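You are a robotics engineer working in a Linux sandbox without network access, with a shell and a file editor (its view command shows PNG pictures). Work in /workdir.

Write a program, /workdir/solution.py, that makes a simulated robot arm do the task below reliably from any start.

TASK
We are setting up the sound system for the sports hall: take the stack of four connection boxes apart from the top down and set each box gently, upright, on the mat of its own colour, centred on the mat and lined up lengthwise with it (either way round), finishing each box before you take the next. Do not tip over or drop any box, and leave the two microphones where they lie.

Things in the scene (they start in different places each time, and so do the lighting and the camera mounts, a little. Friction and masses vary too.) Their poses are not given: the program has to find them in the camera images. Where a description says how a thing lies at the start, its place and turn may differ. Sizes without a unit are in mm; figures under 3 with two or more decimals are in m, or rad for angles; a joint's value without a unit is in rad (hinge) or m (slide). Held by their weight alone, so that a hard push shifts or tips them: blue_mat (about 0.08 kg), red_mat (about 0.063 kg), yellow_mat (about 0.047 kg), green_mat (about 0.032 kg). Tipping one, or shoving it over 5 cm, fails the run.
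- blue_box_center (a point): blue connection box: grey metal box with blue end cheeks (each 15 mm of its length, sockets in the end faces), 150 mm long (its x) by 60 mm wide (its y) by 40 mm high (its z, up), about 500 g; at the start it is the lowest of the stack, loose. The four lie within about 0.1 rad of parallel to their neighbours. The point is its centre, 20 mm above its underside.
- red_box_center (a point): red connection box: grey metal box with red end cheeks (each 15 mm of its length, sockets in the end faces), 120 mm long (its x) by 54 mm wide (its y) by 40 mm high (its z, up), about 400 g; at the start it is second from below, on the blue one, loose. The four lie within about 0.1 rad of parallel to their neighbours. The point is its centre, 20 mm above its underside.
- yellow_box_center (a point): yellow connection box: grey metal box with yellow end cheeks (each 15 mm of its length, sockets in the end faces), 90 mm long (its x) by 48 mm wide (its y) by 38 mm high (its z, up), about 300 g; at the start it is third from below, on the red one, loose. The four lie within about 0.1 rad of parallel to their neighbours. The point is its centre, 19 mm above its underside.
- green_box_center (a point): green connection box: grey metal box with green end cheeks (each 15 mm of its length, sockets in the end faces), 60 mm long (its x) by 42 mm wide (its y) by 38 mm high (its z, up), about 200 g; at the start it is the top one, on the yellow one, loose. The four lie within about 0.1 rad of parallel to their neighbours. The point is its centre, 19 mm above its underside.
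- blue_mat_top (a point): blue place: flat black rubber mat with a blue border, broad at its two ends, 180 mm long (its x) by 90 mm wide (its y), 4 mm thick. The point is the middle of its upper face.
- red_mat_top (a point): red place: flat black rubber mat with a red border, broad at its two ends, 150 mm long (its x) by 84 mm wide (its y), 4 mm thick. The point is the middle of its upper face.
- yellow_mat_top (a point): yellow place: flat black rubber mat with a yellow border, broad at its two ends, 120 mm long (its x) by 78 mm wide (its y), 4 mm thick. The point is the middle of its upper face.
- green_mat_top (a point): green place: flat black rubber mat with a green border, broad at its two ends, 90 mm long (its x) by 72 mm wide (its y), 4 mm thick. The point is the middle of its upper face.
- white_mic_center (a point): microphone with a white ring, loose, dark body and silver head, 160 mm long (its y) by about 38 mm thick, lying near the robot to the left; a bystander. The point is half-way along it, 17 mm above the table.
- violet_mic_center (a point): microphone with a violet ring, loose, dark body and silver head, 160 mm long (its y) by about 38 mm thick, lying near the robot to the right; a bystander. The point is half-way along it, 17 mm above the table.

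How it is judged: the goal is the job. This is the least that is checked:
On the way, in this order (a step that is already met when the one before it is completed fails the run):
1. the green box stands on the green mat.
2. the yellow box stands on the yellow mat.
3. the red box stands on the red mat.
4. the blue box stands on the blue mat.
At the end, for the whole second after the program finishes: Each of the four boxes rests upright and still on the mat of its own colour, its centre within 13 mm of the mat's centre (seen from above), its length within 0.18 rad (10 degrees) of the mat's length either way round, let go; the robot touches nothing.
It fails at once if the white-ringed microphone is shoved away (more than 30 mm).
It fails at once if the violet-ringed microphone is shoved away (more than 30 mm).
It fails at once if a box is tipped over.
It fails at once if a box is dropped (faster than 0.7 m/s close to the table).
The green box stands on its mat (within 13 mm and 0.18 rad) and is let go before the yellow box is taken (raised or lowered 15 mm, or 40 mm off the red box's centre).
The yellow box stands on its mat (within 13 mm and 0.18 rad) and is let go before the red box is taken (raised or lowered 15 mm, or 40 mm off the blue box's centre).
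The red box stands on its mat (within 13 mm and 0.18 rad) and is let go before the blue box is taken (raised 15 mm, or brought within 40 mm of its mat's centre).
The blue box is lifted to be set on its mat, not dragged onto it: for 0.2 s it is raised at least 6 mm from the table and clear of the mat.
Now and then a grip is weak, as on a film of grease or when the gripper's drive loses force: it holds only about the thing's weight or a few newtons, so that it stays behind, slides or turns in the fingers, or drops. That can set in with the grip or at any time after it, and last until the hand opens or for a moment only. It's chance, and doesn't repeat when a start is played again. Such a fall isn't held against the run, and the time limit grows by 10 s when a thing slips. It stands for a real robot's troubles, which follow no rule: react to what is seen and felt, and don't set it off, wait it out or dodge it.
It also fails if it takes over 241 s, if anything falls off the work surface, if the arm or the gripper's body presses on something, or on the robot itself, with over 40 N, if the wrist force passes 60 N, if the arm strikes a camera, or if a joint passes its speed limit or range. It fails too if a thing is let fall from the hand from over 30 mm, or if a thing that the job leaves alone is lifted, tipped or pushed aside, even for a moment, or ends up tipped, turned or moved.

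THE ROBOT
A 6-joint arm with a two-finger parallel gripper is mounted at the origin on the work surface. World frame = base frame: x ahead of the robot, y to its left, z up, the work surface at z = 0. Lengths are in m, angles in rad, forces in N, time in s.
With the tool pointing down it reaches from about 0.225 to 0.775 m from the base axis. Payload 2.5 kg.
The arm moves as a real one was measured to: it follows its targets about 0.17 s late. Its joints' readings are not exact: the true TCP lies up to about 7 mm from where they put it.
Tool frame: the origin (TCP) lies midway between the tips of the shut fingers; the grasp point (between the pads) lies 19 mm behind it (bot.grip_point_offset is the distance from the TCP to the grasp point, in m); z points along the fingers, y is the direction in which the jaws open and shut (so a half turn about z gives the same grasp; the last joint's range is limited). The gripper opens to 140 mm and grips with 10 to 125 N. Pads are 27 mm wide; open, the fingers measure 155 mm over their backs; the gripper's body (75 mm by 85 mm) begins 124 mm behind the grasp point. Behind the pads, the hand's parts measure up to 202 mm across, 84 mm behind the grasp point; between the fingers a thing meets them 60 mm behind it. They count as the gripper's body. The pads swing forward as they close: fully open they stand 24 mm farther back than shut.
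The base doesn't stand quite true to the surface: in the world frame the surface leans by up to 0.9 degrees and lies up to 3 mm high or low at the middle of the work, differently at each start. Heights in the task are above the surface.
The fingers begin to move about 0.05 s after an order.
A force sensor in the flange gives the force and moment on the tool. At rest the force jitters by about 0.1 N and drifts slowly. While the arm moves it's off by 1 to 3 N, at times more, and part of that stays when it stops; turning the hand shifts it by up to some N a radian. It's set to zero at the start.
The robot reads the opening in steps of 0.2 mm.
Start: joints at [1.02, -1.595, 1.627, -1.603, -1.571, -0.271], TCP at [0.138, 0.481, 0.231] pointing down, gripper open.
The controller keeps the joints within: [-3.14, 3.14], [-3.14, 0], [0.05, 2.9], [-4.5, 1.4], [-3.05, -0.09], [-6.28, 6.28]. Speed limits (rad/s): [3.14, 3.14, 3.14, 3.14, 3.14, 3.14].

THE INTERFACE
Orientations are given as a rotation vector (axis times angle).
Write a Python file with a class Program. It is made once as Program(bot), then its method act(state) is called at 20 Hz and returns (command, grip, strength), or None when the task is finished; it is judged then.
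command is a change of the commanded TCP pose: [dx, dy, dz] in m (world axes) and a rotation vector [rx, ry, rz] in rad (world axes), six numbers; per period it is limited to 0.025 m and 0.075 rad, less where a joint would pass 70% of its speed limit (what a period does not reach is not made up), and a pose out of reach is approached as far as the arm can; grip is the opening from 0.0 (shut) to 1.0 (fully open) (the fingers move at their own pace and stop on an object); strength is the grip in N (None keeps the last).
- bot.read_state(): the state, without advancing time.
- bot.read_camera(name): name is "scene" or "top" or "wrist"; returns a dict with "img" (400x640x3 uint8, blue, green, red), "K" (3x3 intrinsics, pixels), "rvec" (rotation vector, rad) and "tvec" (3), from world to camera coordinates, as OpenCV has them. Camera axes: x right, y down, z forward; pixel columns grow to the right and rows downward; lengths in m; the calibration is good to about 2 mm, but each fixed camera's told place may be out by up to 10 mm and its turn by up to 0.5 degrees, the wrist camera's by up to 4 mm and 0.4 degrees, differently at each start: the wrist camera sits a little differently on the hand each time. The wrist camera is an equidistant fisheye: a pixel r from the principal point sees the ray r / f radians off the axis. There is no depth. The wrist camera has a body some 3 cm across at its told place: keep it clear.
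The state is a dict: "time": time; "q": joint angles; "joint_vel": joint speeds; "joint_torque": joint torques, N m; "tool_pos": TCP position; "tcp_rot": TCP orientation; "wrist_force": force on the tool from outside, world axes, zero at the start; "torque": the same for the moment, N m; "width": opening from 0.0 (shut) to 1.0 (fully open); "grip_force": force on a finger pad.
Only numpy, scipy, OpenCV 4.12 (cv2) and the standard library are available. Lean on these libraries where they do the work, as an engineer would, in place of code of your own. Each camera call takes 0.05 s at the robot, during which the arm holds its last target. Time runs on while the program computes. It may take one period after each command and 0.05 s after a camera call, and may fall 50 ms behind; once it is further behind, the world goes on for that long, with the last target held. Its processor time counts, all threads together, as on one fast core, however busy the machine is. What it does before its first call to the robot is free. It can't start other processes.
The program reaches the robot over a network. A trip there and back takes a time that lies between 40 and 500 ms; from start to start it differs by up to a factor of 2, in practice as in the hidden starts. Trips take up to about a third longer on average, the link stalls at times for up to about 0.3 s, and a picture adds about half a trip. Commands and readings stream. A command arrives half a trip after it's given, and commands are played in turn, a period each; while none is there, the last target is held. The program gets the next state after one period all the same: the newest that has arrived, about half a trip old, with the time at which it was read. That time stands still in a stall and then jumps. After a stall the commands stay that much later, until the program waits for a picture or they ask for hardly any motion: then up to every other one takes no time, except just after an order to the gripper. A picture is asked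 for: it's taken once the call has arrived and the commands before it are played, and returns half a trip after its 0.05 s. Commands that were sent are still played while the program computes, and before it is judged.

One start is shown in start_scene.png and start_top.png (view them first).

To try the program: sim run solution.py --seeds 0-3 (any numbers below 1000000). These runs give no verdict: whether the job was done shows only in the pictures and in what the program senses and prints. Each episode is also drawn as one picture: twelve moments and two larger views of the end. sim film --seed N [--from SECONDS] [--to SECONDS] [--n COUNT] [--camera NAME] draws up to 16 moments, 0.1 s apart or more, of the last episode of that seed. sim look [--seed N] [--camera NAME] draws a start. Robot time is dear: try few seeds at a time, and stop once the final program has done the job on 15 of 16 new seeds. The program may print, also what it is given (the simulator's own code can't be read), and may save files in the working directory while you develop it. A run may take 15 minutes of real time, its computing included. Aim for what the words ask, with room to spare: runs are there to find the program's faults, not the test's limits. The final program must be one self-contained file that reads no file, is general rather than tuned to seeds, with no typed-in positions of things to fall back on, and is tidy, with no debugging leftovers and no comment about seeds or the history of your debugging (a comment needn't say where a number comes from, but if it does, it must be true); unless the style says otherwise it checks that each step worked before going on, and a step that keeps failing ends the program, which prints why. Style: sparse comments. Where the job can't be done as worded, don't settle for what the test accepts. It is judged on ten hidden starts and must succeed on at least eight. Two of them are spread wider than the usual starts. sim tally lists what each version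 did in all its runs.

View /workdir/start_scene.png

View /workdir/start_top.png

```bash
cd /workdir; ls -la; sim --help; sim run --help; sim look --help; sim film --help; nproc; python3 -V
```

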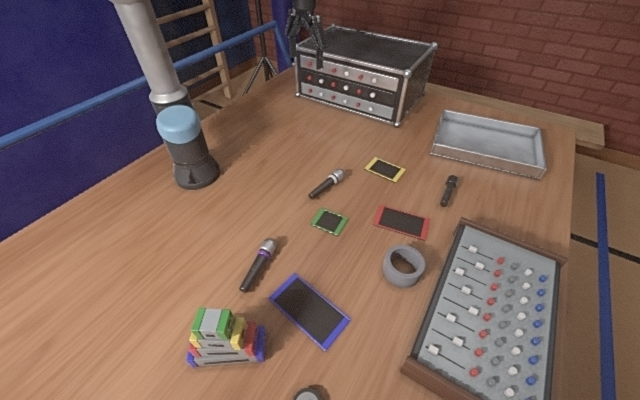

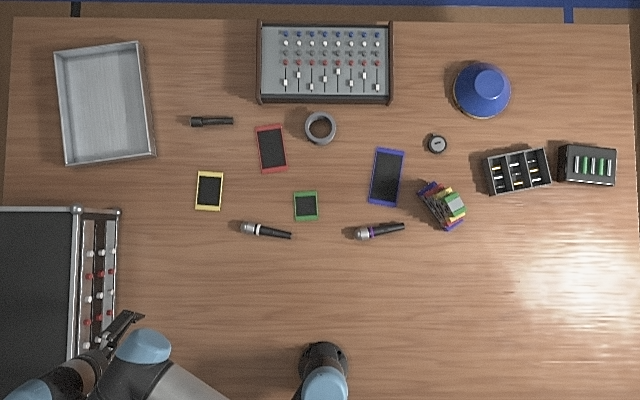

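```text
total 764
drwxr-xr-x  3 agent agent   4096 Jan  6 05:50 .
drwxr-xr-x 23 root  root    4096 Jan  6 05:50 ..
drwxr-xr-x  2 agent agent   4096 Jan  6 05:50 pics
-rw-r--r--  1 agent agent 374578 Jan  1  1970 start_scene.png
-rw-r--r--  1 agent agent 389129 Jan  1  1970 start_top.png
usage: sim [-h] {run,look,film,tally} ...

positional arguments:
  {run,look,film,tally}

options:
  -h, --help            show this help message and exit
usage: sim run [-h] [--seeds SEEDS] [--film] program

positional arguments:
  program

options:
  -h, --help     show this help message and exit
  --seeds SEEDS
  --film
usage: sim look [-h] [--seed SEED] [--camera CAMERA]

options:
  -h, --help       show this help message and exit
  --seed SEED
  --camera CAMERA
usage: sim film [-h] [--seed SEED] [--from START] [--to STOP] [--n N]
                [--camera CAMERA]

options:
  -h, --help       show this help message and exit
  --seed SEED
  --from START
  --to STOP
  --n N
  --camera CAMERA
4
Python 3.13.15
```

```bash
cd /workdir; ls pics; for s in 1 2 3 4 5 6; do sim look --seed $s --camera top; done; sim look --seed 1 --camera wrist; sim tally; ls pics
```

```text
picture: /workdir/pics/look_1.png
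picture: /workdir/pics/look_2.png
picture: /workdir/pics/look_3.png
picture: /workdir/pics/look_4.png
picture: /workdir/pics/look_5.png
picture: /workdir/pics/look_6.png
picture: /workdir/pics/look_7.png
no runs yet
look_1.png
look_2.png
look_3.png
look_4.png
look_5.png
look_6.png
look_7.png
```

```bash
cd /workdir; python3 -c "
import cv2,numpy as np
im=[cv2.imread(f'pics/look_{i}.png') for i in range(1,8)]
print([i.shape for i in im])
cv2.imwrite('m.png',np.vstack([np.hstack(im[i:i+2]) for i in (0,2,4)]))"
```

View /workdir/m.png

View /workdir/pics/look_7.png

```text
[(400, 640, 3), (400, 640, 3), (400, 640, 3), (400, 640, 3), (400, 640, 3), (400, 640, 3), (400, 640, 3)]
```

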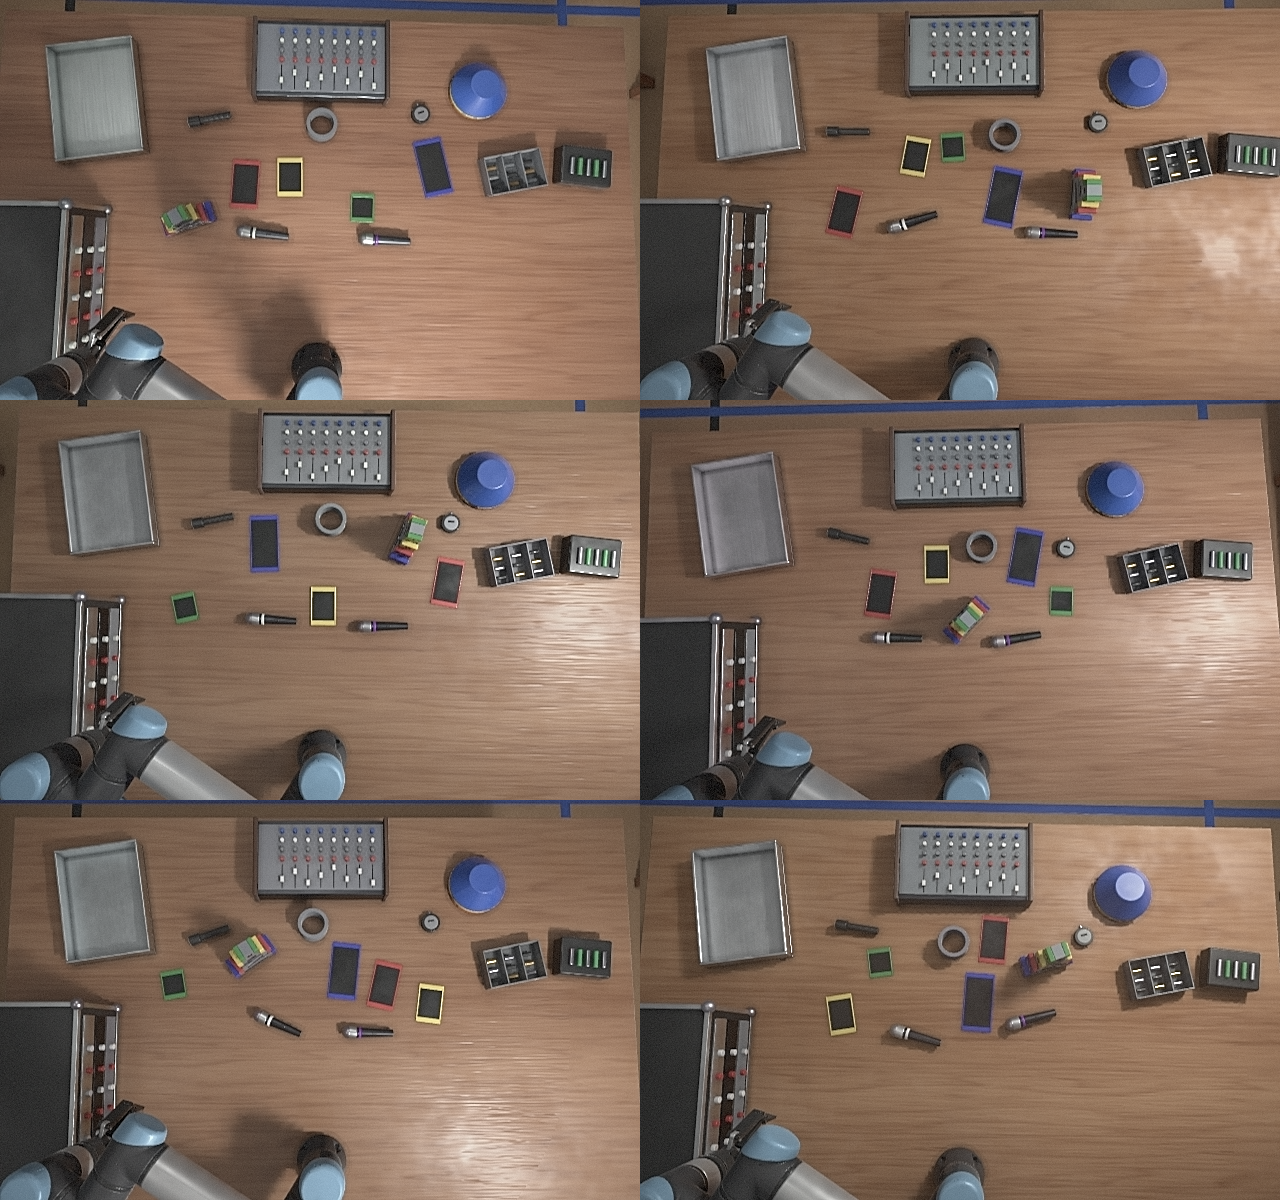

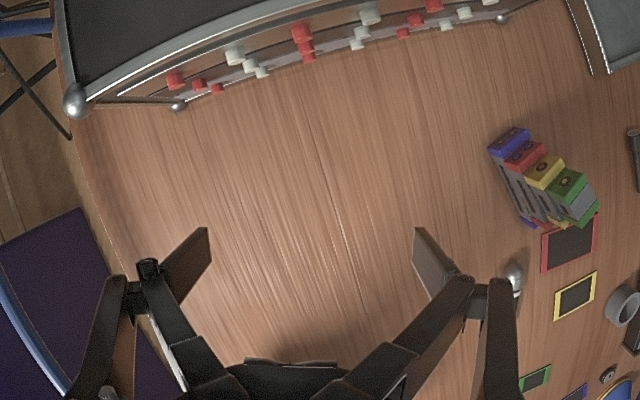

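```bash
cd /workdir; mkdir -p data; cat > probe0.py <<'E'
import numpy as np, pickle, time
from scipy.spatial.transform import Rotation as Rot
class Program:
    def __init__(s,bot): s.bot=bot
    def act(s,st):
        np.set_printoptions(precision=4,suppress=True)
        d={'st':st}
        for n in ('top','scene','wrist'):
            c=d[n]=s.bot.read_camera(n)
            R=Rot.from_rotvec(np.ravel(c['rvec'])).as_matrix(); p=-R.T@np.ravel(c['tvec'])
            print(n,np.array(c['K']).ravel(),p,R[2],s.bot.read_state()['time'])
        T=Rot.from_rotvec(st['tcp_rot']).as_matrix()
        print(T.T@(p-st['tool_pos']),T.T@R.T, s.bot.grip_point_offset)
        print(st)
        pickle.dump(d,open('data/start_%d.pkl'%(int(d['top']['img'].sum())%100000),'wb'))
        return None
E
sim run probe0.py --seeds 0-11 | cut -c1-900 | head -80; ls data
```

```text
seed 0: ran (2.76 s)
  peaks (forces smoothed over 0.04 s; joint_speed as a share of its limit): {'wrist_N': 0.03, 'joint_speed': 0.0}
  printed:
    top [402.6189   0.     314.5954   0.     402.6189 200.0101   0.       0.
       1.    ] [0.4003 0.0168 1.2618] [ 0.0799  0.01   -0.9968] 0.3333
    scene [304.6733   0.     318.8038   0.     304.6733 194.3648   0.       0.
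       1.    ] [ 0.7728 -0.4916  0.7159] [-0.3432  0.606  -0.7176] 0.8167
    wrist [323.709    0.     328.0294   0.     323.709  195.7838   0.       0.
       1.    ] [0.1716 0.5587 0.455 ] [-0.0697 -0.2421 -0.9678] 1.325
    [ 0.0844  0.0106 -0.2238] [[ 0.0002 -0.9678 -0.2519]
     [ 1.      0.0002 -0.0002]
     [ 0.0002 -0.2519  0.9678]] 0.0188
    {'time': 0.0, 'q': array([ 1.0197, -1.5945,  1.6272, -1.6035, -1.5708, -0.2713]), 'joint_vel': array([ 0.001 , -0.0005, -0.0016, -0.0009, -0.0015, -0.0001]), 'joint_torque': array([  0.0184, -23.0358, -23.6585,  -2.6258,  -0.0089,   0.0086]), 'tool_pos': array([0.1381, 0.4806, 0.2312]), 'tcp_rot': array([ 2.5095,  1.89  , -0.    ]), 'wrist_force': array([0., 0., 0.]), 'torque': array([-0.0001, -0.0007,  0.0004]), 'grip_force': 0.0, 'width': 1.0003499999999999}
seed 1: ran (3.45 s)
  peaks (forces smoothed over 0.04 s; joint_speed as a share of its limit): {'wrist_N': 0.03, 'joint_speed': 0.0}
  printed:
    top [402.6189   0.     314.5954   0.     402.6189 200.0101   0.       0.
       1.    ] [0.4097 0.0505 1.2388] [ 0.0711 -0.0221 -0.9972] 0.4667
    scene [304.6733   0.     318.8038   0.     304.6733 194.3648   0.       0.
       1.    ] [ 0.7674 -0.4631  0.7111] [-0.3126  0.5838 -0.7493] 1.1917
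    wrist [323.709    0.     328.0294   0.     323.709  195.7838   0.       0.
       1.    ] [0.1716 0.5587 0.455 ] [-0.0697 -0.2421 -0.9678] 1.9
    [ 0.0844  0.0106 -0.2238] [[ 0.0002 -0.9677 -0.2519]
     [ 1.      0.0002 -0.0002]
     [ 0.0002 -0.2519  0.9677]] 0.0188
    {'time': 0.0, 'q': array([ 1.0197, -1.5945,  1.6272, -1.6035, -1.5708, -0.2713]), 'joint_vel': array([-0.0003,  0.0003, -0.0016, -0.    ,  0.002 ,  0.0013]), 'joint_torque': array([ -0.3359, -22.455 , -23.6861,  -2.65  ,   0.0045,   0.0202]), 'tool_pos': array([0.1381, 0.4806, 0.2312]), 'tcp_rot': array([-2.5095, -1.89  , -0.    ]), 'wrist_force': array([0., 0., 0.]), 'torque': array([0.0083, 0.0055, 0.0031]), 'grip_force': 0.0, 'width': 1.0003499999999999}
seed 2: ran (2.92 s)
  peaks (forces smoothed over 0.04 s; joint_speed as a share of its limit): {'wrist_N': 0.02, 'joint_speed': 0.0}
  printed:
    top [402.6189   0.     314.5954   0.     402.6189 200.0101   0.       0.
       1.    ] [0.3924 0.006  1.2425] [ 0.0807  0.0422 -0.9958] 0.3583
    scene [304.6733   0.     318.8038   0.     304.6733 194.3648   0.       0.
       1.    ] [ 0.742  -0.4635  0.7031] [-0.3066  0.6253 -0.7176] 0.9083
    wrist [323.709    0.     328.0294   0.     323.709  195.7838   0.       0.
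       1.    ] [0.1716 0.5587 0.455 ] [-0.0697 -0.2421 -0.9678] 1.45
    [ 0.0844  0.0107 -0.2238] [[ 0.0002 -0.9678 -0.2519]
     [ 1.      0.0002 -0.0002]
     [ 0.0002 -0.2519  0.9678]] 0.0188
    {'time': 0.0, 'q': array([ 1.0197, -1.5945,  1.6272, -1.6035, -1.5708, -0.2713]), 'joint_vel': array([-0.0005, -0.0007,  0.0016, -0.0004,  0.001 , -0.0014]), 'joint_torque': array([  0.1037, -23.2228, -23.6488,  -2.6199,  -0.0045,  -0.0156]), 'tool_pos': array([0.1381, 0.4806, 0.2312]), 'tcp_rot': array([ 2.5095,  1.89  , -0.    ]), 'wrist_force': array([0., 0., 0.]), 'torque': array([-0.0001,  0.0012,  0.0009]), 'grip_force': 0.0, 'width': 1.0003499999999999}
seed 3: ran (2.49 s)
  peaks (forces smoothed over 0.04 s; joint_speed as a share of its limit): {'wrist_N': 0.02, 'joint_speed': 0.0}
  printed:
    top [402.6189   0.     314.5954   0.     402.6189 200.0101   0.       0.
       1.    ] [0.4051 0.0102 1.2721] [ 0.0549  0.0081 -0.9985] 0.2833
    scene [304.6733   0.     318.8038   0.     304.6733 194.3648   0.       0.
       1.    ] [ 0.7516 -0.4585  0.7087] [-0.3184  0.5994 -0.7344] 0.6833
    wrist [323.709    0.     328.0294   0.     323.709  195.7838   0.       0.
       1.    ] [0.1716 0.5587 0.455 ] [-0.0697 -0.2421 -0.9678] 1.0833
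    [ 0.0844  0.0107 -0.2238] [[ 0.0002 -0.9678 -0.2519]
     [ 1.      0.0002 -0.0001]
     [ 0.0002 -0.2519  0.9678]] 0.0188
    {'time': 0.0, 'q': array([ 1.0197, -1.5945,  1.6272, -1.6035, -1.5708, -0.2713]), 'joint_vel': array([-0.0008,  0.0011,  0.0008,  0.0006, -0.0005, -0.0011]), 'joint_torque': array([  0.4177, -23.3082, -23.6487,  -2.5929,   0.0318,  -0.0031]), 'tool_pos': array([0.1381, 0.4806, 0.2312]), 'tcp_rot': array([-2.5095, -1.89  ,  0.    ]), 'wrist_force': array([0., 0., 0.]), 'torque': array([-0.0065,  0.001 ,  0.005 ]), 'grip_force': 0.0, 'width': 1.0003499999999999}
seed 4: ran (2.88 s)
  peaks (forces smoothed over 0.04 s; joint_speed as a share of its limit): {'wrist_N': 0.04, 'joint_speed': 0.0}
  printed:
    top [402.6189   0.     314.5954   0.     402.6189 200.0101   0.       0.
       1.    ] [0.423  0.0231 1.2636] [ 0.0701 -0.0019 -0.9975] 0.3417
    scene [304.6733   0.     318.8038   0.     304.6733 194.3648   0.       0.
       1.    ] [ 0.7915 -0.4641  0.7086] [-0.3953  0.5941 -0.7006] 0.875
    wrist [323.709    0.     328.0294   0.     323.709  195.7838   0.       0.
       1.    ] [0.1716 0.5587 0.455 ] [-0.0697 -0.2421 -0.9678] 1.3917
    [ 0.0844  0.0106 -0.2238] [[ 0.0002 -0.9678 -0.2519]
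     [ 1.      0.0002 -0.0002]
     [ 0.0002 -0.2519  0.9678]] 0.0188
    {'time': 0.0, 'q': array([ 1.0197, -1.5945,  1.6272, -1.6035, -1.5708, -0.2713]), 'joint_vel': array([-0.0002,  0.0004,  0.0001, -0.001 , -0.0009, -0.    ]), 'joint_torque': array([ -0.2431, -22.5067, -23.7028,  -2.6443,  -0.0292,  -0.0119]), 'tool_pos': array([0.1381, 0.4806, 0.2312]), 'tcp_rot': array([ 2.5095,  1.89  , -0.    ]), 'wrist_force': array([0., 0., 0.]), 'torque': array([ 0.0012, -0.0022,  0.0102]), 'grip_force': 0.0, 'width': 1.0003499999999999}
seed 5: ran (2.77 s)
  peaks (forces smoothed over 0.04 s; joint_speed as a share of its limit): {'wrist_N': 0.03, 'joint_speed': 0.0}
  printed:
    top [402.6189   0.     314.5954   0.     402.6189 200.0101   0.       0.
       1.    ] [0.4006 0.0109 1.2677] [ 0.0708  0.0063 -0.9975] 0.3417
    scene [304.6733   0.     318.8038   0.     304.6733 194.3648   0.       0.
       1.    ] [ 0.7869 -0.471   0.7051] [-0.3467  0.6043 -0.7174] 0.8333
    wrist [323.709    0.     328.0294   0.     323.709  195.7838   0.       0.
       1.    ] [0.1716 0.5587 0.455 ] [-0.0697 -0.2421 -0.9678] 1.3083
    [ 0.0844  0.0107 -0.2238] [[ 0.0001 -0.9677 -0.2519]
     [ 1.      0.0002 -0.0002]
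     [ 0.0002 -0.2519  0.9677]] 0.0188
    {'time': 0.0, 'q': array([ 1.0197, -1.5945,  1.6272, -1.6035, -1.5708, -0.2713]), 'joint_vel': array([ 0.0006,  0.002 , -0.0009, -0.0017,  0.0004,  0.    ]), 'joint_torque': array([  0.0221, -23.3037, -23.6739,  -2.6001,  -0.0371,   0.0102]), 'tool_pos': array([0.1381, 0.4806, 0.2312]), 'tcp_rot': array([-2.5095, -1.89  , -0.    ]), 'wrist_force': array([0., 0., 0.]), 'torque': array([-0.0098, -0.0034, -0.0008]), 'grip_force': 0.0, 'width': 1.0003499999999999}
seed 6: ran (3.02 s)
  peaks (forces smoothed over 0.04 s; joint_speed as a share of its limit): {'wrist_N': 0.03, 'joint_speed': 0.0}
start_13696.pkl
start_17167.pkl
start_37042.pkl
start_39341.pkl
start_51306.pkl
start_60173.pkl
start_67266.pkl
start_69332.pkl
start_73094.pkl
start_74777.pkl
start_87411.pkl
start_88065.pkl
```

```bash
cd /workdir; cat > t0.py <<'E'
import pickle,glob,cv2,numpy as np
ims=[]
for f in sorted(glob.glob('data/start*')):
    d=pickle.load(open(f,'rb')); ims.append(cv2.resize(d['top']['img'][95:255,150:490],None,fx=2,fy=2,interpolation=cv2.INTER_CUBIC))
m=np.vstack([np.hstack(ims[i:i+3]) for i in range(0,12,3)])
cv2.imwrite('m.png',m)
h=cv2.cvtColor(cv2.GaussianBlur(m,(0,0),1.2),cv2.COLOR_BGR2HSV).astype(int);H,S,V=h.transpose(2,0,1)
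o=np.zeros_like(m)
o[((H<4)|(H>170))&(S>100)&(V>50)]=(0,0,255)
o[(H>19)&(H<35)&(S>80)&(V>70)]=(0,255,255)
o[(H>42)&(H<80)&(S>70)&(V>40)]=(0,255,0)
o[(H>108)&(H<132)&(S>80)&(V>50)]=(255,0,0)
cv2.imwrite('m2.png',o)
E
python3 t0.py
```

View /workdir/m.png

View /workdir/m2.png

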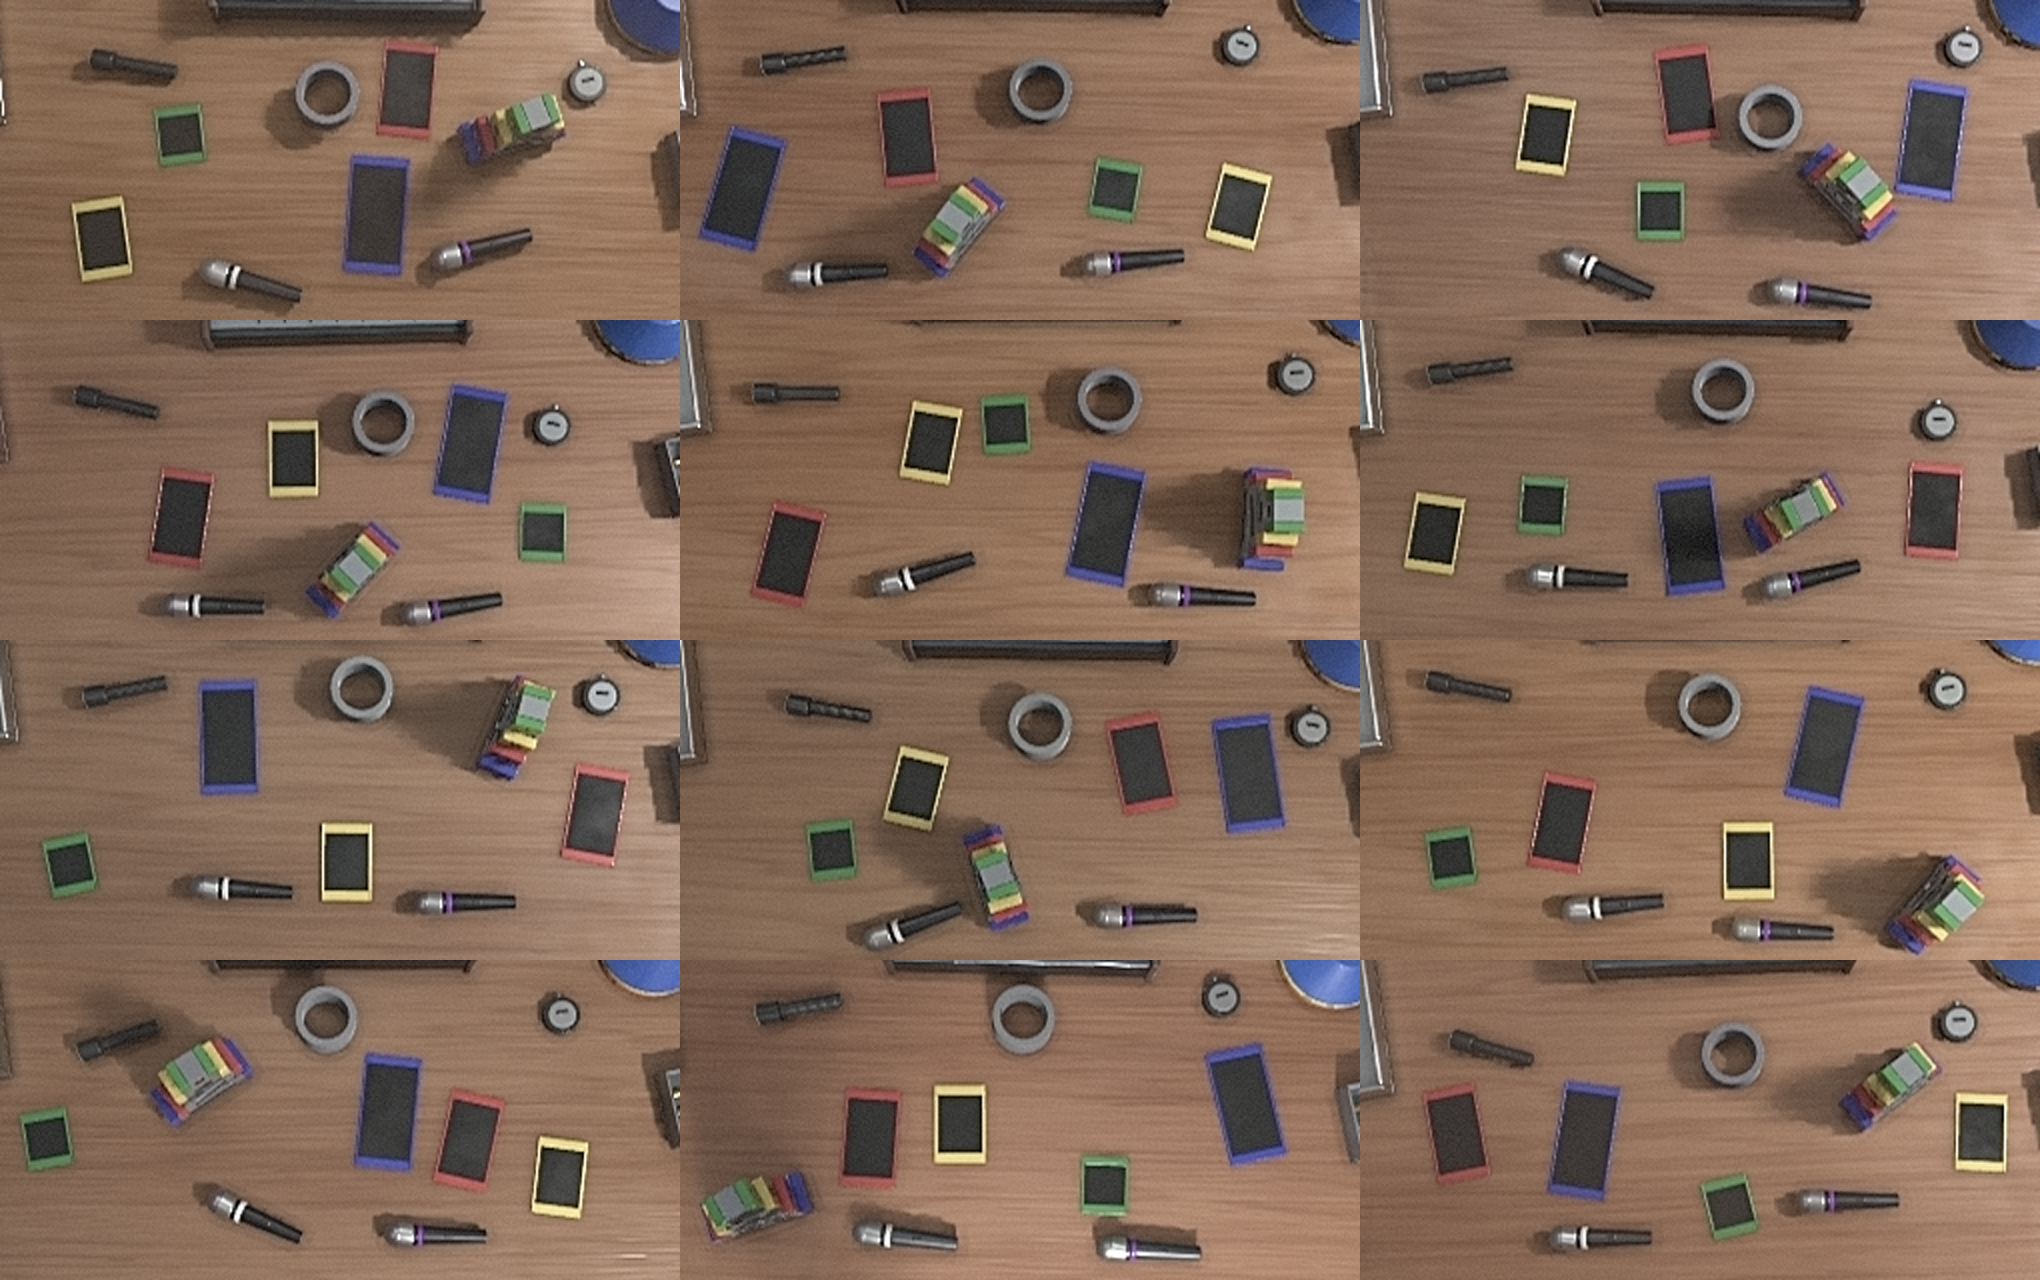

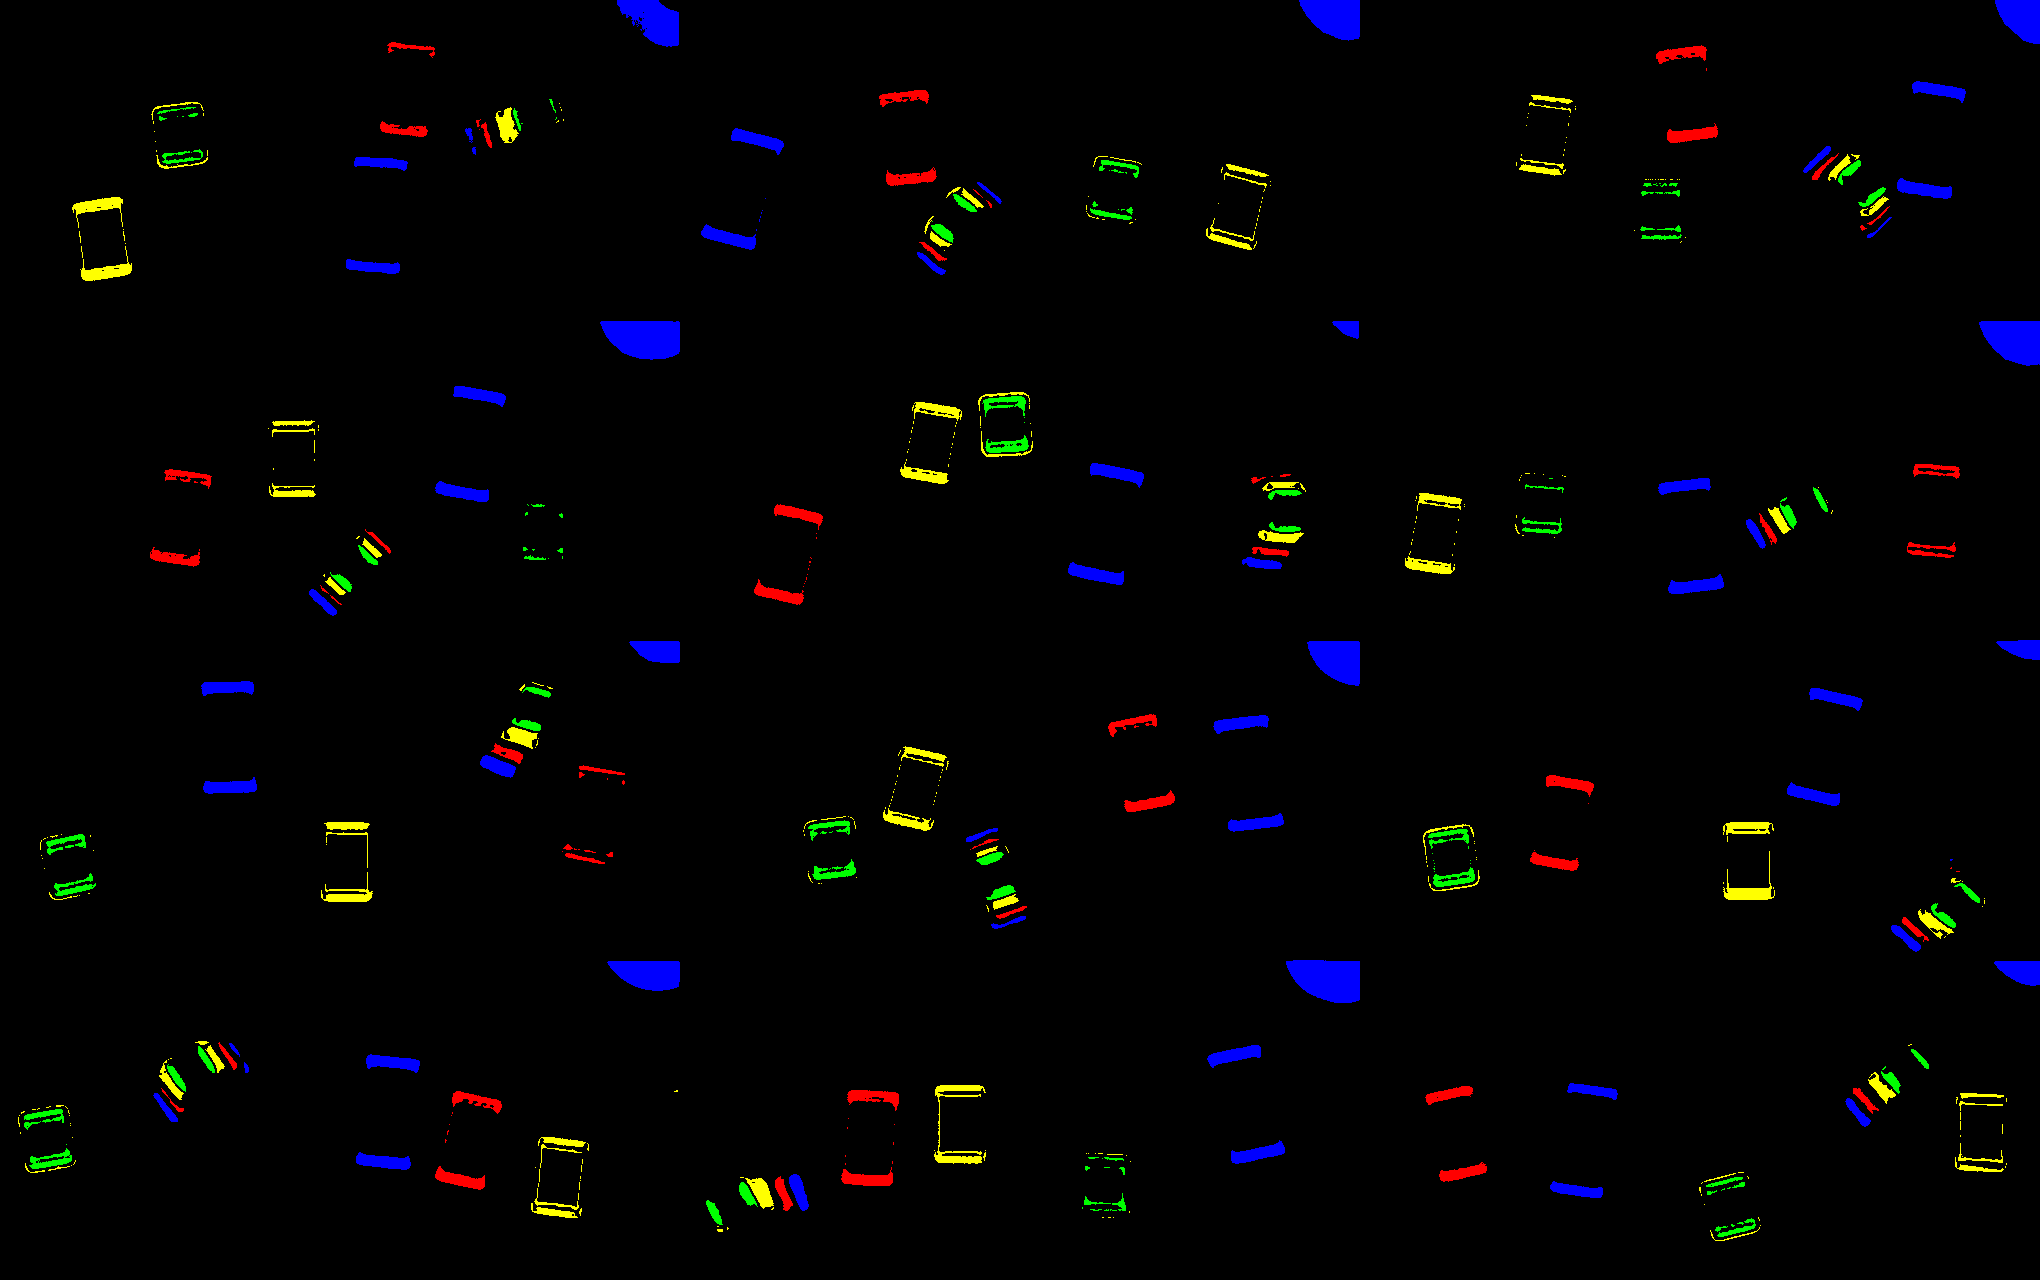

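```bash
cd /workdir; cat > vis.py <<'E'
import cv2
import numpy as np
from scipy.ndimage import map_coordinates
from scipy.optimize import least_squares
from scipy.spatial.transform import Rotation

ORDER = ("green", "yellow", "red", "blue")
BOX = {"green": (0.060, 0.042, 0.038), "yellow": (0.090, 0.048, 0.038),
       "red": (0.120, 0.054, 0.040), "blue": (0.150, 0.060, 0.040)}
MAT = {"green": (0.090, 0.072), "yellow": (0.120, 0.078),
       "red": (0.150, 0.084), "blue": (0.180, 0.090)}
HUE = {"green": (115, 50), "yellow": (49, 17), "red": (355, 18), "blue": (235, 35)}
CHEEK = 0.015
MAT_THICK = 0.004


def turn(yaw):
    return Rotation.from_euler("z", yaw).as_matrix()


def ramp(x, zero, one):
    return np.clip((x - zero) / (one - zero), 0, 1)


class View:
    def __init__(self, shot, fisheye):
        self.img = shot["img"]
        self.K = np.array(shot["K"], float)
        self.R = Rotation.from_rotvec(np.ravel(shot["rvec"])).as_matrix().T
        self.pos = -self.R @ np.ravel(shot["tvec"])
        self.fisheye = fisheye
        smooth = cv2.GaussianBlur(self.img.astype(np.float32) / 255, (0, 0), 0.7)
        hue, sat, val = cv2.split(cv2.cvtColor(smooth, cv2.COLOR_BGR2HSV))
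        self.maps = {}
        for colour, (mid, span) in HUE.items():
            off = np.abs((hue - mid + 180) % 360 - 180)
            self.maps[colour] = ramp(off, span, 0.6 * span) * ramp(sat, 0.15, 0.35) * ramp(val, 0.08, 0.18)
        self.maps["grey"] = ramp(sat, 0.35, 0.15) * ramp(val, 0.2, 0.4)
        self.maps["black"] = ramp(sat * val, 0.16, 0.08) * ramp(val, 0.65, 0.35)

    def project(self, pts):
        c = (pts - self.pos) @ self.R
        if self.fisheye:
            r = np.hypot(c[..., 0], c[..., 1]) + 1e-12
            scale = np.arctan2(r, c[..., 2]) / r
        else:
            scale = 1 / np.maximum(c[..., 2], 1e-3)
        return c[..., :2] * scale[..., None] * np.diag(self.K)[:2] + self.K[:2, 2]


def search(view, patches, centre, reach, step):
    """Best (score, xy, yaw) of a pattern of level patches (map, height, offset, length, width)."""
    xs, ys = (c + np.arange(-r, r, step) for c, r in zip(centre, reach))
    layers = {}
    for name, z, *_ in patches:
        grid = np.stack(np.broadcast_arrays(xs[None], ys[:, None], z), -1)
        layers[name, z] = cv2.remap(view.maps[name], view.project(grid).astype(np.float32), None, cv2.INTER_LINEAR)
    best = (-1, None, None)
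    for yaw in np.radians(np.arange(-90, 90, 5)):
        total = 0
        for name, z, offset, length, width in patches:
            n = int(np.hypot(abs(offset) + length / 2, width / 2) / step) + 1
            dy, dx = np.mgrid[-n:n + 1, -n:n + 1] * step
            u, v = dx * np.cos(yaw) + dy * np.sin(yaw) - offset, dy * np.cos(yaw) - dx * np.sin(yaw)
            kernel = ramp(np.maximum(abs(u) - length / 2, abs(v) - width / 2), step / 2, -step / 2)
            total = total + np.log(cv2.filter2D(layers[name, z], -1, kernel / kernel.sum(), borderType=cv2.BORDER_CONSTANT) + 0.02)
        j, i = np.unravel_index(np.argmax(total), total.shape)
        score = float(np.exp(total[j, i] / len(patches)))
        if score > best[0]:
            best = (score, np.array([xs[i], ys[j]]), yaw)
    return best

def box_pattern(colour, top):
    length, width, _ = BOX[colour]
    return [(colour, top, s * (length - CHEEK) / 2, CHEEK, width) for s in (-1, 1)] + [("grey", top, 0, length - 2 * CHEEK, width)]
def mat_pattern(colour, top):
    length, width = MAT[colour]
    return [(colour, top, s * (length - CHEEK) / 2, CHEEK, width) for s in (-1, 1)] + [("black", top, 0, length - 2 * CHEEK, width-0.01)]
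TOP={c:sum(BOX[k][2] for k in ORDER[i:]) for i,c in enumerate(ORDER)}
def stack_pattern():
    return box_pattern("green",TOP["green"])+[p for c in ORDER[1:] for p in box_pattern(c,TOP[c])[:2]]
E
cat > t1.py <<'E'
from vis import *
import pickle,glob,time
np.set_printoptions(precision=3,suppress=True)
for f in sorted(glob.glob('data/start*')):
    d=pickle.load(open(f,'rb'));t=time.process_time()
    for cam in('top','scene'):
      v=View(d[cam],False)
      r=[search(v,p,(.5,0),(.3,.6),.004) for p in [stack_pattern()]+[mat_pattern(c,.004) for c in ORDER]]
      print(' | '.join('%.2f %s %5.2f'%x for x in r),'%.1f'%(time.process_time()-t))
E
python3 t1.py
cat vis.py > probe1.py; cat >> probe1.py <<'E'
import pickle
DOWN=np.diag([1.,-1,-1])
class Program:
    def __init__(s,bot): s.bot=bot; s.g=s.run(); s.grip=1; s.log=[]; s.shots=[]
    def act(s,st):
        s.st=st; s.log.append(st)
        c=next(s.g,None)
        if c is None:
            pickle.dump((s.shots,s.log,s.info),open('data/p1_%d.pkl'%s.id,'wb')); return None
        return c,s.grip,40
    def wait(s,t):
        for _ in range(int(t*20)): yield np.zeros(6)
    def move(s,p,yaw=None,v=.3):
        yaw=s.yaw if yaw is None else yaw
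        d=np.r_[np.array(p)-s.p,0,0,yaw-s.yaw]
        n=int(20*max(np.linalg.norm(d[:3])/v*1.5,abs(d[5])*1.5/1.2,.4))
        u=np.linspace(0,1,n+1)
        for k in np.diff(3*u**2-2*u**3): yield d*k
        s.p=np.array(p,float);s.yaw=yaw
    def snap(s,tag):
        yield from s.wait(.5)
        c=s.bot.read_camera('wrist'); st=s.bot.read_state(); s.shots.append((tag,c,st)); print(tag,st['time'],st['tool_pos']-s.p,st['width']*140,st['wrist_force'],st['grip_force'])
        return View(c,True)
    def run(s):
        np.set_printoptions(precision=4,suppress=True)
        s.p=s.st['tool_pos'].copy(); R=Rotation.from_rotvec(s.st['tcp_rot']).as_matrix(); s.yaw=np.arctan2(R[1,0],R[0,0])
        v=View(s.bot.read_camera('top'),False); s.id=int(v.img.sum())%1000
        _,xy,yaw=search(v,stack_pattern(),(.5,0),(.3,.6),.004)
        _,mxy,myaw=search(v,mat_pattern('green',.004),(.5,0),(.3,.6),.004)
        s.info=(xy,yaw,mxy,myaw)
        yield from s.move([*(xy-turn(yaw)[:2,0]*.04),.23],yaw); yield from s.snap('stack high')
        s.grip=.6
        yield from s.move([*xy,.175],yaw); v=yield from s.snap('stack low')
        sc,xy,yaw2=search(v,box_pattern('green',.156),xy,(.06,.06),.001); print(sc,xy,yaw2,s.info)
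        yaw+=(yaw2-yaw+np.pi/2)%np.pi-np.pi/2
        yield from s.move([*xy,.175],yaw)
        yield from s.move([*xy,.13],yaw,.1); yield from s.snap('around')
        s.grip=0; yield from s.wait(1); yield from s.snap('shut')
        yield from s.move([*xy,.17],yaw,.1); yield from s.snap('lifted')
        yield from s.move([*mxy,.17],myaw); v=yield from s.snap('over mat')
        yield from s.move([*mxy,.03],myaw,.15); yield from s.snap('low')
        yield from s.wait(.3); f0=s.st['wrist_force'].copy()
        for i in range(30):
            yield np.array([0,0,-.001,0,0,0]); s.p[2]-=.001
            yield from s.wait(.65); print(s.p[2],s.st['tool_pos'][2],s.st['wrist_force']-f0)
            if s.st['wrist_force'][2]-f0[2]>15:break
        s.grip=.5; yield from s.snap('open')
        yield from s.move([*mxy,.07],myaw,.15); yield from s.snap('after')
E
sim run probe1.py --seeds 0-1
```

```text
0.26 [ 0.636 -0.26 ] -1.31 | 0.65 [0.628 0.252]  0.17 | 0.95 [0.464 0.364]  0.17 | 0.86 [ 0.708 -0.1  ] -0.09 | 0.86 [ 0.508 -0.056] -0.09 1.6
0.34 [ 0.648 -0.256] -1.31 | 0.82 [0.624 0.26 ]  0.17 | 0.87 [0.46  0.376]  0.17 | 0.89 [ 0.708 -0.096] -0.09 | 0.93 [ 0.508 -0.048] -0.09 3.1
0.46 [0.476 0.108] -0.70 | 0.70 [ 0.536 -0.136] -0.17 | 0.86 [ 0.512 -0.328] -0.26 | 0.94 [0.616 0.192]  0.09 | 0.94 [0.532 0.448] -0.26 1.6
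0.36 [0.468 0.104] -0.52 | 0.85 [ 0.532 -0.132] -0.17 | 0.93 [ 0.508 -0.328] -0.26 | 0.88 [0.608 0.204]  0.09 | 0.85 [0.524 0.472] -0.26 3.2
0.50 [ 0.532 -0.188]  0.70 | 0.65 [0.5   0.092]  0.00 | 0.87 [0.616 0.28 ] -0.09 | 0.96 [0.688 0.06 ]  0.17 | 0.90 [ 0.624 -0.324] -0.17 1.6
0.68 [ 0.54 -0.2 ]  0.70 | 0.82 [0.496 0.104]  0.00 | 0.88 [0.612 0.292] -0.09 | 0.92 [0.684 0.064]  0.17 | 0.92 [ 0.62 -0.32] -0.17 3.1
0.38 [ 0.448 -0.012] -0.79 | 0.60 [ 0.5   -0.312] -0.09 | 0.88 [0.628 0.076]  0.00 | 0.91 [0.54  0.252] -0.17 | 0.88 [ 0.644 -0.204] -0.17 1.6
0.26 [ 0.444 -0.016] -0.61 | 0.89 [ 0.496 -0.316] -0.09 | 0.91 [0.624 0.08 ]  0.00 | 0.82 [0.536 0.26 ] -0.17 | 0.94 [ 0.644 -0.204] -0.17 3.1
0.43 [ 0.508 -0.316]  0.00 | 0.77 [0.66  0.064]  0.09 | 0.95 [0.632 0.184] -0.17 | 0.91 [0.456 0.404] -0.26 | 0.91 [ 0.504 -0.088] -0.17 1.5
0.39 [ 0.5   -0.324]  0.00 | 0.89 [0.648 0.068]  0.09 | 0.94 [0.62  0.188] -0.17 | 0.81 [0.444 0.412] -0.17 | 0.91 [ 0.492 -0.088] -0.17 3.0
0.35 [ 0.524 -0.132] -1.05 | 0.63 [0.532 0.264]  0.00 | 0.93 [0.484 0.432] -0.09 | 0.91 [ 0.54 -0.36] -0.09 | 0.90 [0.492 0.028]  0.17 1.5
0.29 [ 0.544 -0.132] -1.13 | 0.71 [0.548 0.256]  0.00 | 0.83 [0.5  0.42] -0.09 | 0.91 [ 0.552 -0.356] -0.09 | 0.83 [0.504 0.028]  0.09 3.0
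0.36 [ 0.672 -0.26 ] -0.26 | 0.73 [0.448 0.432]  0.26 | 0.90 [ 0.46  -0.004]  0.00 | 0.92 [ 0.54  -0.396] -0.17 | 0.93 [0.652 0.184]  0.00 1.5
0.46 [ 0.668 -0.26 ] -0.35 | 0.69 [0.448 0.428]  0.26 | 0.91 [ 0.46  -0.004]  0.00 | 0.82 [ 0.54  -0.388] -0.17 | 0.89 [0.652 0.188]  0.00 3.0
0.48 [0.472 0.064]  0.35 | 0.74 [0.516 0.324]  0.17 | 0.92 [0.616 0.196] -0.17 | 0.90 [ 0.66  -0.156]  0.17 | 0.91 [ 0.648 -0.328]  0.17 1.5
0.68 [0.468 0.04 ]  0.44 | 0.77 [0.5   0.324]  0.17 | 0.93 [0.6   0.196] -0.26 | 0.93 [ 0.648 -0.16 ]  0.17 | 0.82 [ 0.632 -0.324]  0.17 3.0
0.42 [ 0.384 -0.32 ] -0.70 | 0.73 [0.456 0.428]  0.17 | 0.93 [ 0.452 -0.044]  0.00 | 0.87 [0.512 0.252] -0.17 | 0.90 [ 0.632 -0.164] -0.26 1.5
0.37 [ 0.396 -0.332] -0.87 | 0.69 [0.464 0.408]  0.17 | 0.92 [ 0.456 -0.056]  0.00 | 0.78 [0.516 0.236] -0.17 | 0.88 [ 0.636 -0.176] -0.26 3.0
0.54 [0.624 0.212] -0.96 | 0.73 [0.544 0.468]  0.17 | 0.87 [ 0.476 -0.34 ] -0.17 | 0.90 [ 0.536 -0.2  ] -0.26 | 0.91 [ 0.584 -0.072] -0.09 1.5
0.37 [0.624 0.204] -0.79 | 0.81 [0.54  0.464]  0.17 | 0.95 [ 0.484 -0.348] -0.09 | 0.91 [ 0.54  -0.208] -0.26 | 0.91 [ 0.584 -0.08 ] -0.09 3.1
0.35 [0.432 0.4  ] -1.13 | 0.59 [ 0.48  -0.124]  0.00 | 0.89 [0.568 0.1  ]  0.00 | 0.90 [0.544 0.24 ]  0.00 | 0.88 [ 0.608 -0.344]  0.26 1.5
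0.23 [0.448 0.38 ] -1.13 | 0.84 [ 0.492 -0.136]  0.00 | 0.91 [0.58  0.088]  0.00 | 0.88 [0.556 0.224] -0.09 | 0.90 [ 0.624 -0.36 ]  0.26 3.1
0.29 [ 0.616 -0.252] -0.96 | 0.66 [0.44 0.  ]  0.26 | 0.84 [ 0.544 -0.392] -0.09 | 0.89 [0.572 0.432]  0.17 | 0.84 [0.552 0.224] -0.17 1.5
0.28 [ 0.628 -0.248] -0.96 | 0.80 [0.448 0.004]  0.26 | 0.96 [ 0.552 -0.392] -0.09 | 0.79 [0.576 0.444]  0.17 | 0.84 [0.56  0.232] -0.17 3.1
seed 0: ran (32.82 s, 1.12 s of it while the program computed)
  peaks (forces smoothed over 0.04 s; joint_speed as a share of its limit): {'wrist_N': 31.69, 'joint_speed': 0.33}
  printed:
    stack high 4.7583 [-0.  0.  0.] 140.04899999999998 [ 3.5666 -9.0877 -0.5308] 0.0
    stack low 6.1583 [-0.  0.  0.] 83.961 [ 3.7985 -8.9919  0.0468] 0.0
    0.9511715769767761 [0.474 0.108] -0.6108652381980153 (array([0.476, 0.108]), np.float64(-0.6981317007977318), array([ 0.536, -0.136]), np.float64(-0.17453292519943295))
    around 8.3583 [-0.  0. -0.] 83.961 [ 4.1436 -8.9286  0.2259] 0.0
    shut 10.35 [0.0002 0.0001 0.0002] 40.698 [ 4.3217 -8.5383  2.946 ] 40.07770657539368
    lifted 11.95 [-0.0002  0.     -0.0002] 40.698 [ 4.1339 -8.7554 -3.0268] 39.656256437301636
    over mat 14.2 [-0.0001  0.0001 -0.0002] 40.698 [ 4.8584 -5.7271 -2.3698] 39.6363490819931
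    low 16.6083 [-0.0002  0.0001 -0.0002] 40.698 [ 4.8687 -6.1259 -2.4069] 39.64140236377716
    0.028999999999999998 0.028838154992705135 [ 0.0105 -0.4473 -0.4031]
    0.027999999999999997 0.027827759392585628 [ 0.1715 -0.3531 -0.3186]
    0.026999999999999996 0.026828513080583344 [ 0.1432 -0.2532 -0.5922]
    0.025999999999999995 0.02583115985876413 [0.2773 0.1055 0.185 ]
    0.024999999999999994 0.024830467755153934 [ 0.27   -0.188  -0.0648]
    0.023999999999999994 0.023835624627713423 [ 0.0227 -0.2231 -0.2509]
    0.022999999999999993 0.02284590272881916 [ 0.4291 -0.0598 -0.3437]
    0.021999999999999992 0.0218436042745016 [ 0.2627  0.3736 -0.0927]
    0.02099999999999999 0.020846046432889696 [ 0.2846 -0.1446 -0.2864]
    0.01999999999999999 0.01985540720203221 [ 0.4119 -0.3689 -0.0574]
    0.01899999999999999 0.018825505426084455 [ 0.0029  0.2086 -0.1518]
    0.017999999999999988 0.017829983868007483 [-0.0172  0.2296 -0.1432]
    0.016999999999999987 0.01683653571537032 [ 0.1309 -0.2198 -0.145 ]
    0.015999999999999986 0.015827906578793276 [ 0.2042 -0.0827  0.0452]
    0.014999999999999986 0.014848603302290778 [ 0.0804 -0.3411  0.1506]
    0.013999999999999985 0.014377391634336833 [-5.9068  2.7827 11.818 ]
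    0.012999999999999984 0.014191129298213818 [-14.4284   6.69    29.4159]
    open 29.8083 [-0. -0.  0.] 69.939 [ 4.9028 -5.9757  0.3097] 0.0
    after 31.3833 [-0.  0. -0.] 69.939 [ 5.0108 -6.1257 -0.2032] 0.0
seed 1: ran (36.23 s, 1.07 s of it while the program computed)
  peaks (forces smoothed over 0.04 s; joint_speed as a share of its limit): {'wrist_N': 40.3, 'joint_speed': 0.39}
  printed:
    stack high 5.5583 [-0.  0.  0.] 140.04899999999998 [-6.2565  4.3185  0.2784] 0.0
    stack low 7.1833 [-0. -0.  0.] 83.961 [-6.3385  4.1952  0.1311] 0.0
    0.9013091325759888 [0.446 0.397] -1.0471975511965976 (array([0.432, 0.4  ]), np.float64(-1.1344640137963142), array([ 0.48 , -0.124]), np.float64(0.0))
    around 9.675 [ 0. -0.  0.] 83.961 [-6.1009  4.0678  0.377 ] 0.0
    shut 11.9 [0.0002 0.0001 0.0003] 40.698 [-6.1302  4.0702  3.0451] 40.339837074279785
    lifted 13.7167 [-0.0001 -0.0001 -0.0003] 40.698 [-6.7704  3.6564 -2.5701] 39.883087277412415
    over mat 17.5667 [-0.0001  0.0001 -0.0002] 40.698 [-4.8146  0.3742 -2.1092] 39.95615065097809
    low 20.175 [-0.0002  0.0001 -0.0002] 40.698 [-5.2497  0.1796 -2.0915] 39.94795203208923
    0.028999999999999998 0.02923785808585266 [ 0.111   0.0322 -0.1425]
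    0.027999999999999997 0.028175191209204302 [ 0.0997  0.3445 -0.0189]
    0.026999999999999996 0.02697994579641236 [0.0819 0.6351 0.0886]
    0.025999999999999995 0.026029668617023202 [ 0.7278  0.1939 -0.187 ]
    0.024999999999999994 0.024991102623519976 [ 0.6201  0.0911 -0.1838]
    0.023999999999999994 0.024099417038681466 [ 0.3459  0.5779 -0.2358]
    0.022999999999999993 0.02307184563997881 [ 0.23    0.1752 -0.1368]
    0.021999999999999992 0.02208284987549885 [ 1.0615 -0.011  -0.2433]
    0.02099999999999999 0.021028488241929662 [ 0.2134 -0.0108 -0.05  ]
    0.01999999999999999 0.02016890090262613 [ 0.5345  0.3502 -0.5448]
    0.01899999999999999 0.019169664610774812 [ 0.5546 -0.1065 -0.0441]
    0.017999999999999988 0.018064096193525763 [ 0.4721  0.1307 -0.0092]
    0.016999999999999987 0.017139149214992506 [ 0.7166  0.1916 -0.0598]
    0.015999999999999986 0.016049203936612112 [ 0.2258  0.2555 -0.2522]
    0.014999999999999986 0.015502435309244337 [-4.8721  3.7943 13.7703]
    0.013999999999999985 0.015307347713196962 [-14.3459   8.8347  35.3335]
    open 32.9417 [-0. -0. -0.] 69.939 [-4.5348  0.5165  0.5799] 0.0
    after 34.7083 [ 0. -0.  0.] 69.939 [-5.1054 -0.3253  0.0619] 0.0
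seed 0 drawn, picture: /workdir/pics/film_14_0.png
seed 1 drawn, picture: /workdir/pics/film_14_1.png
2 run
```

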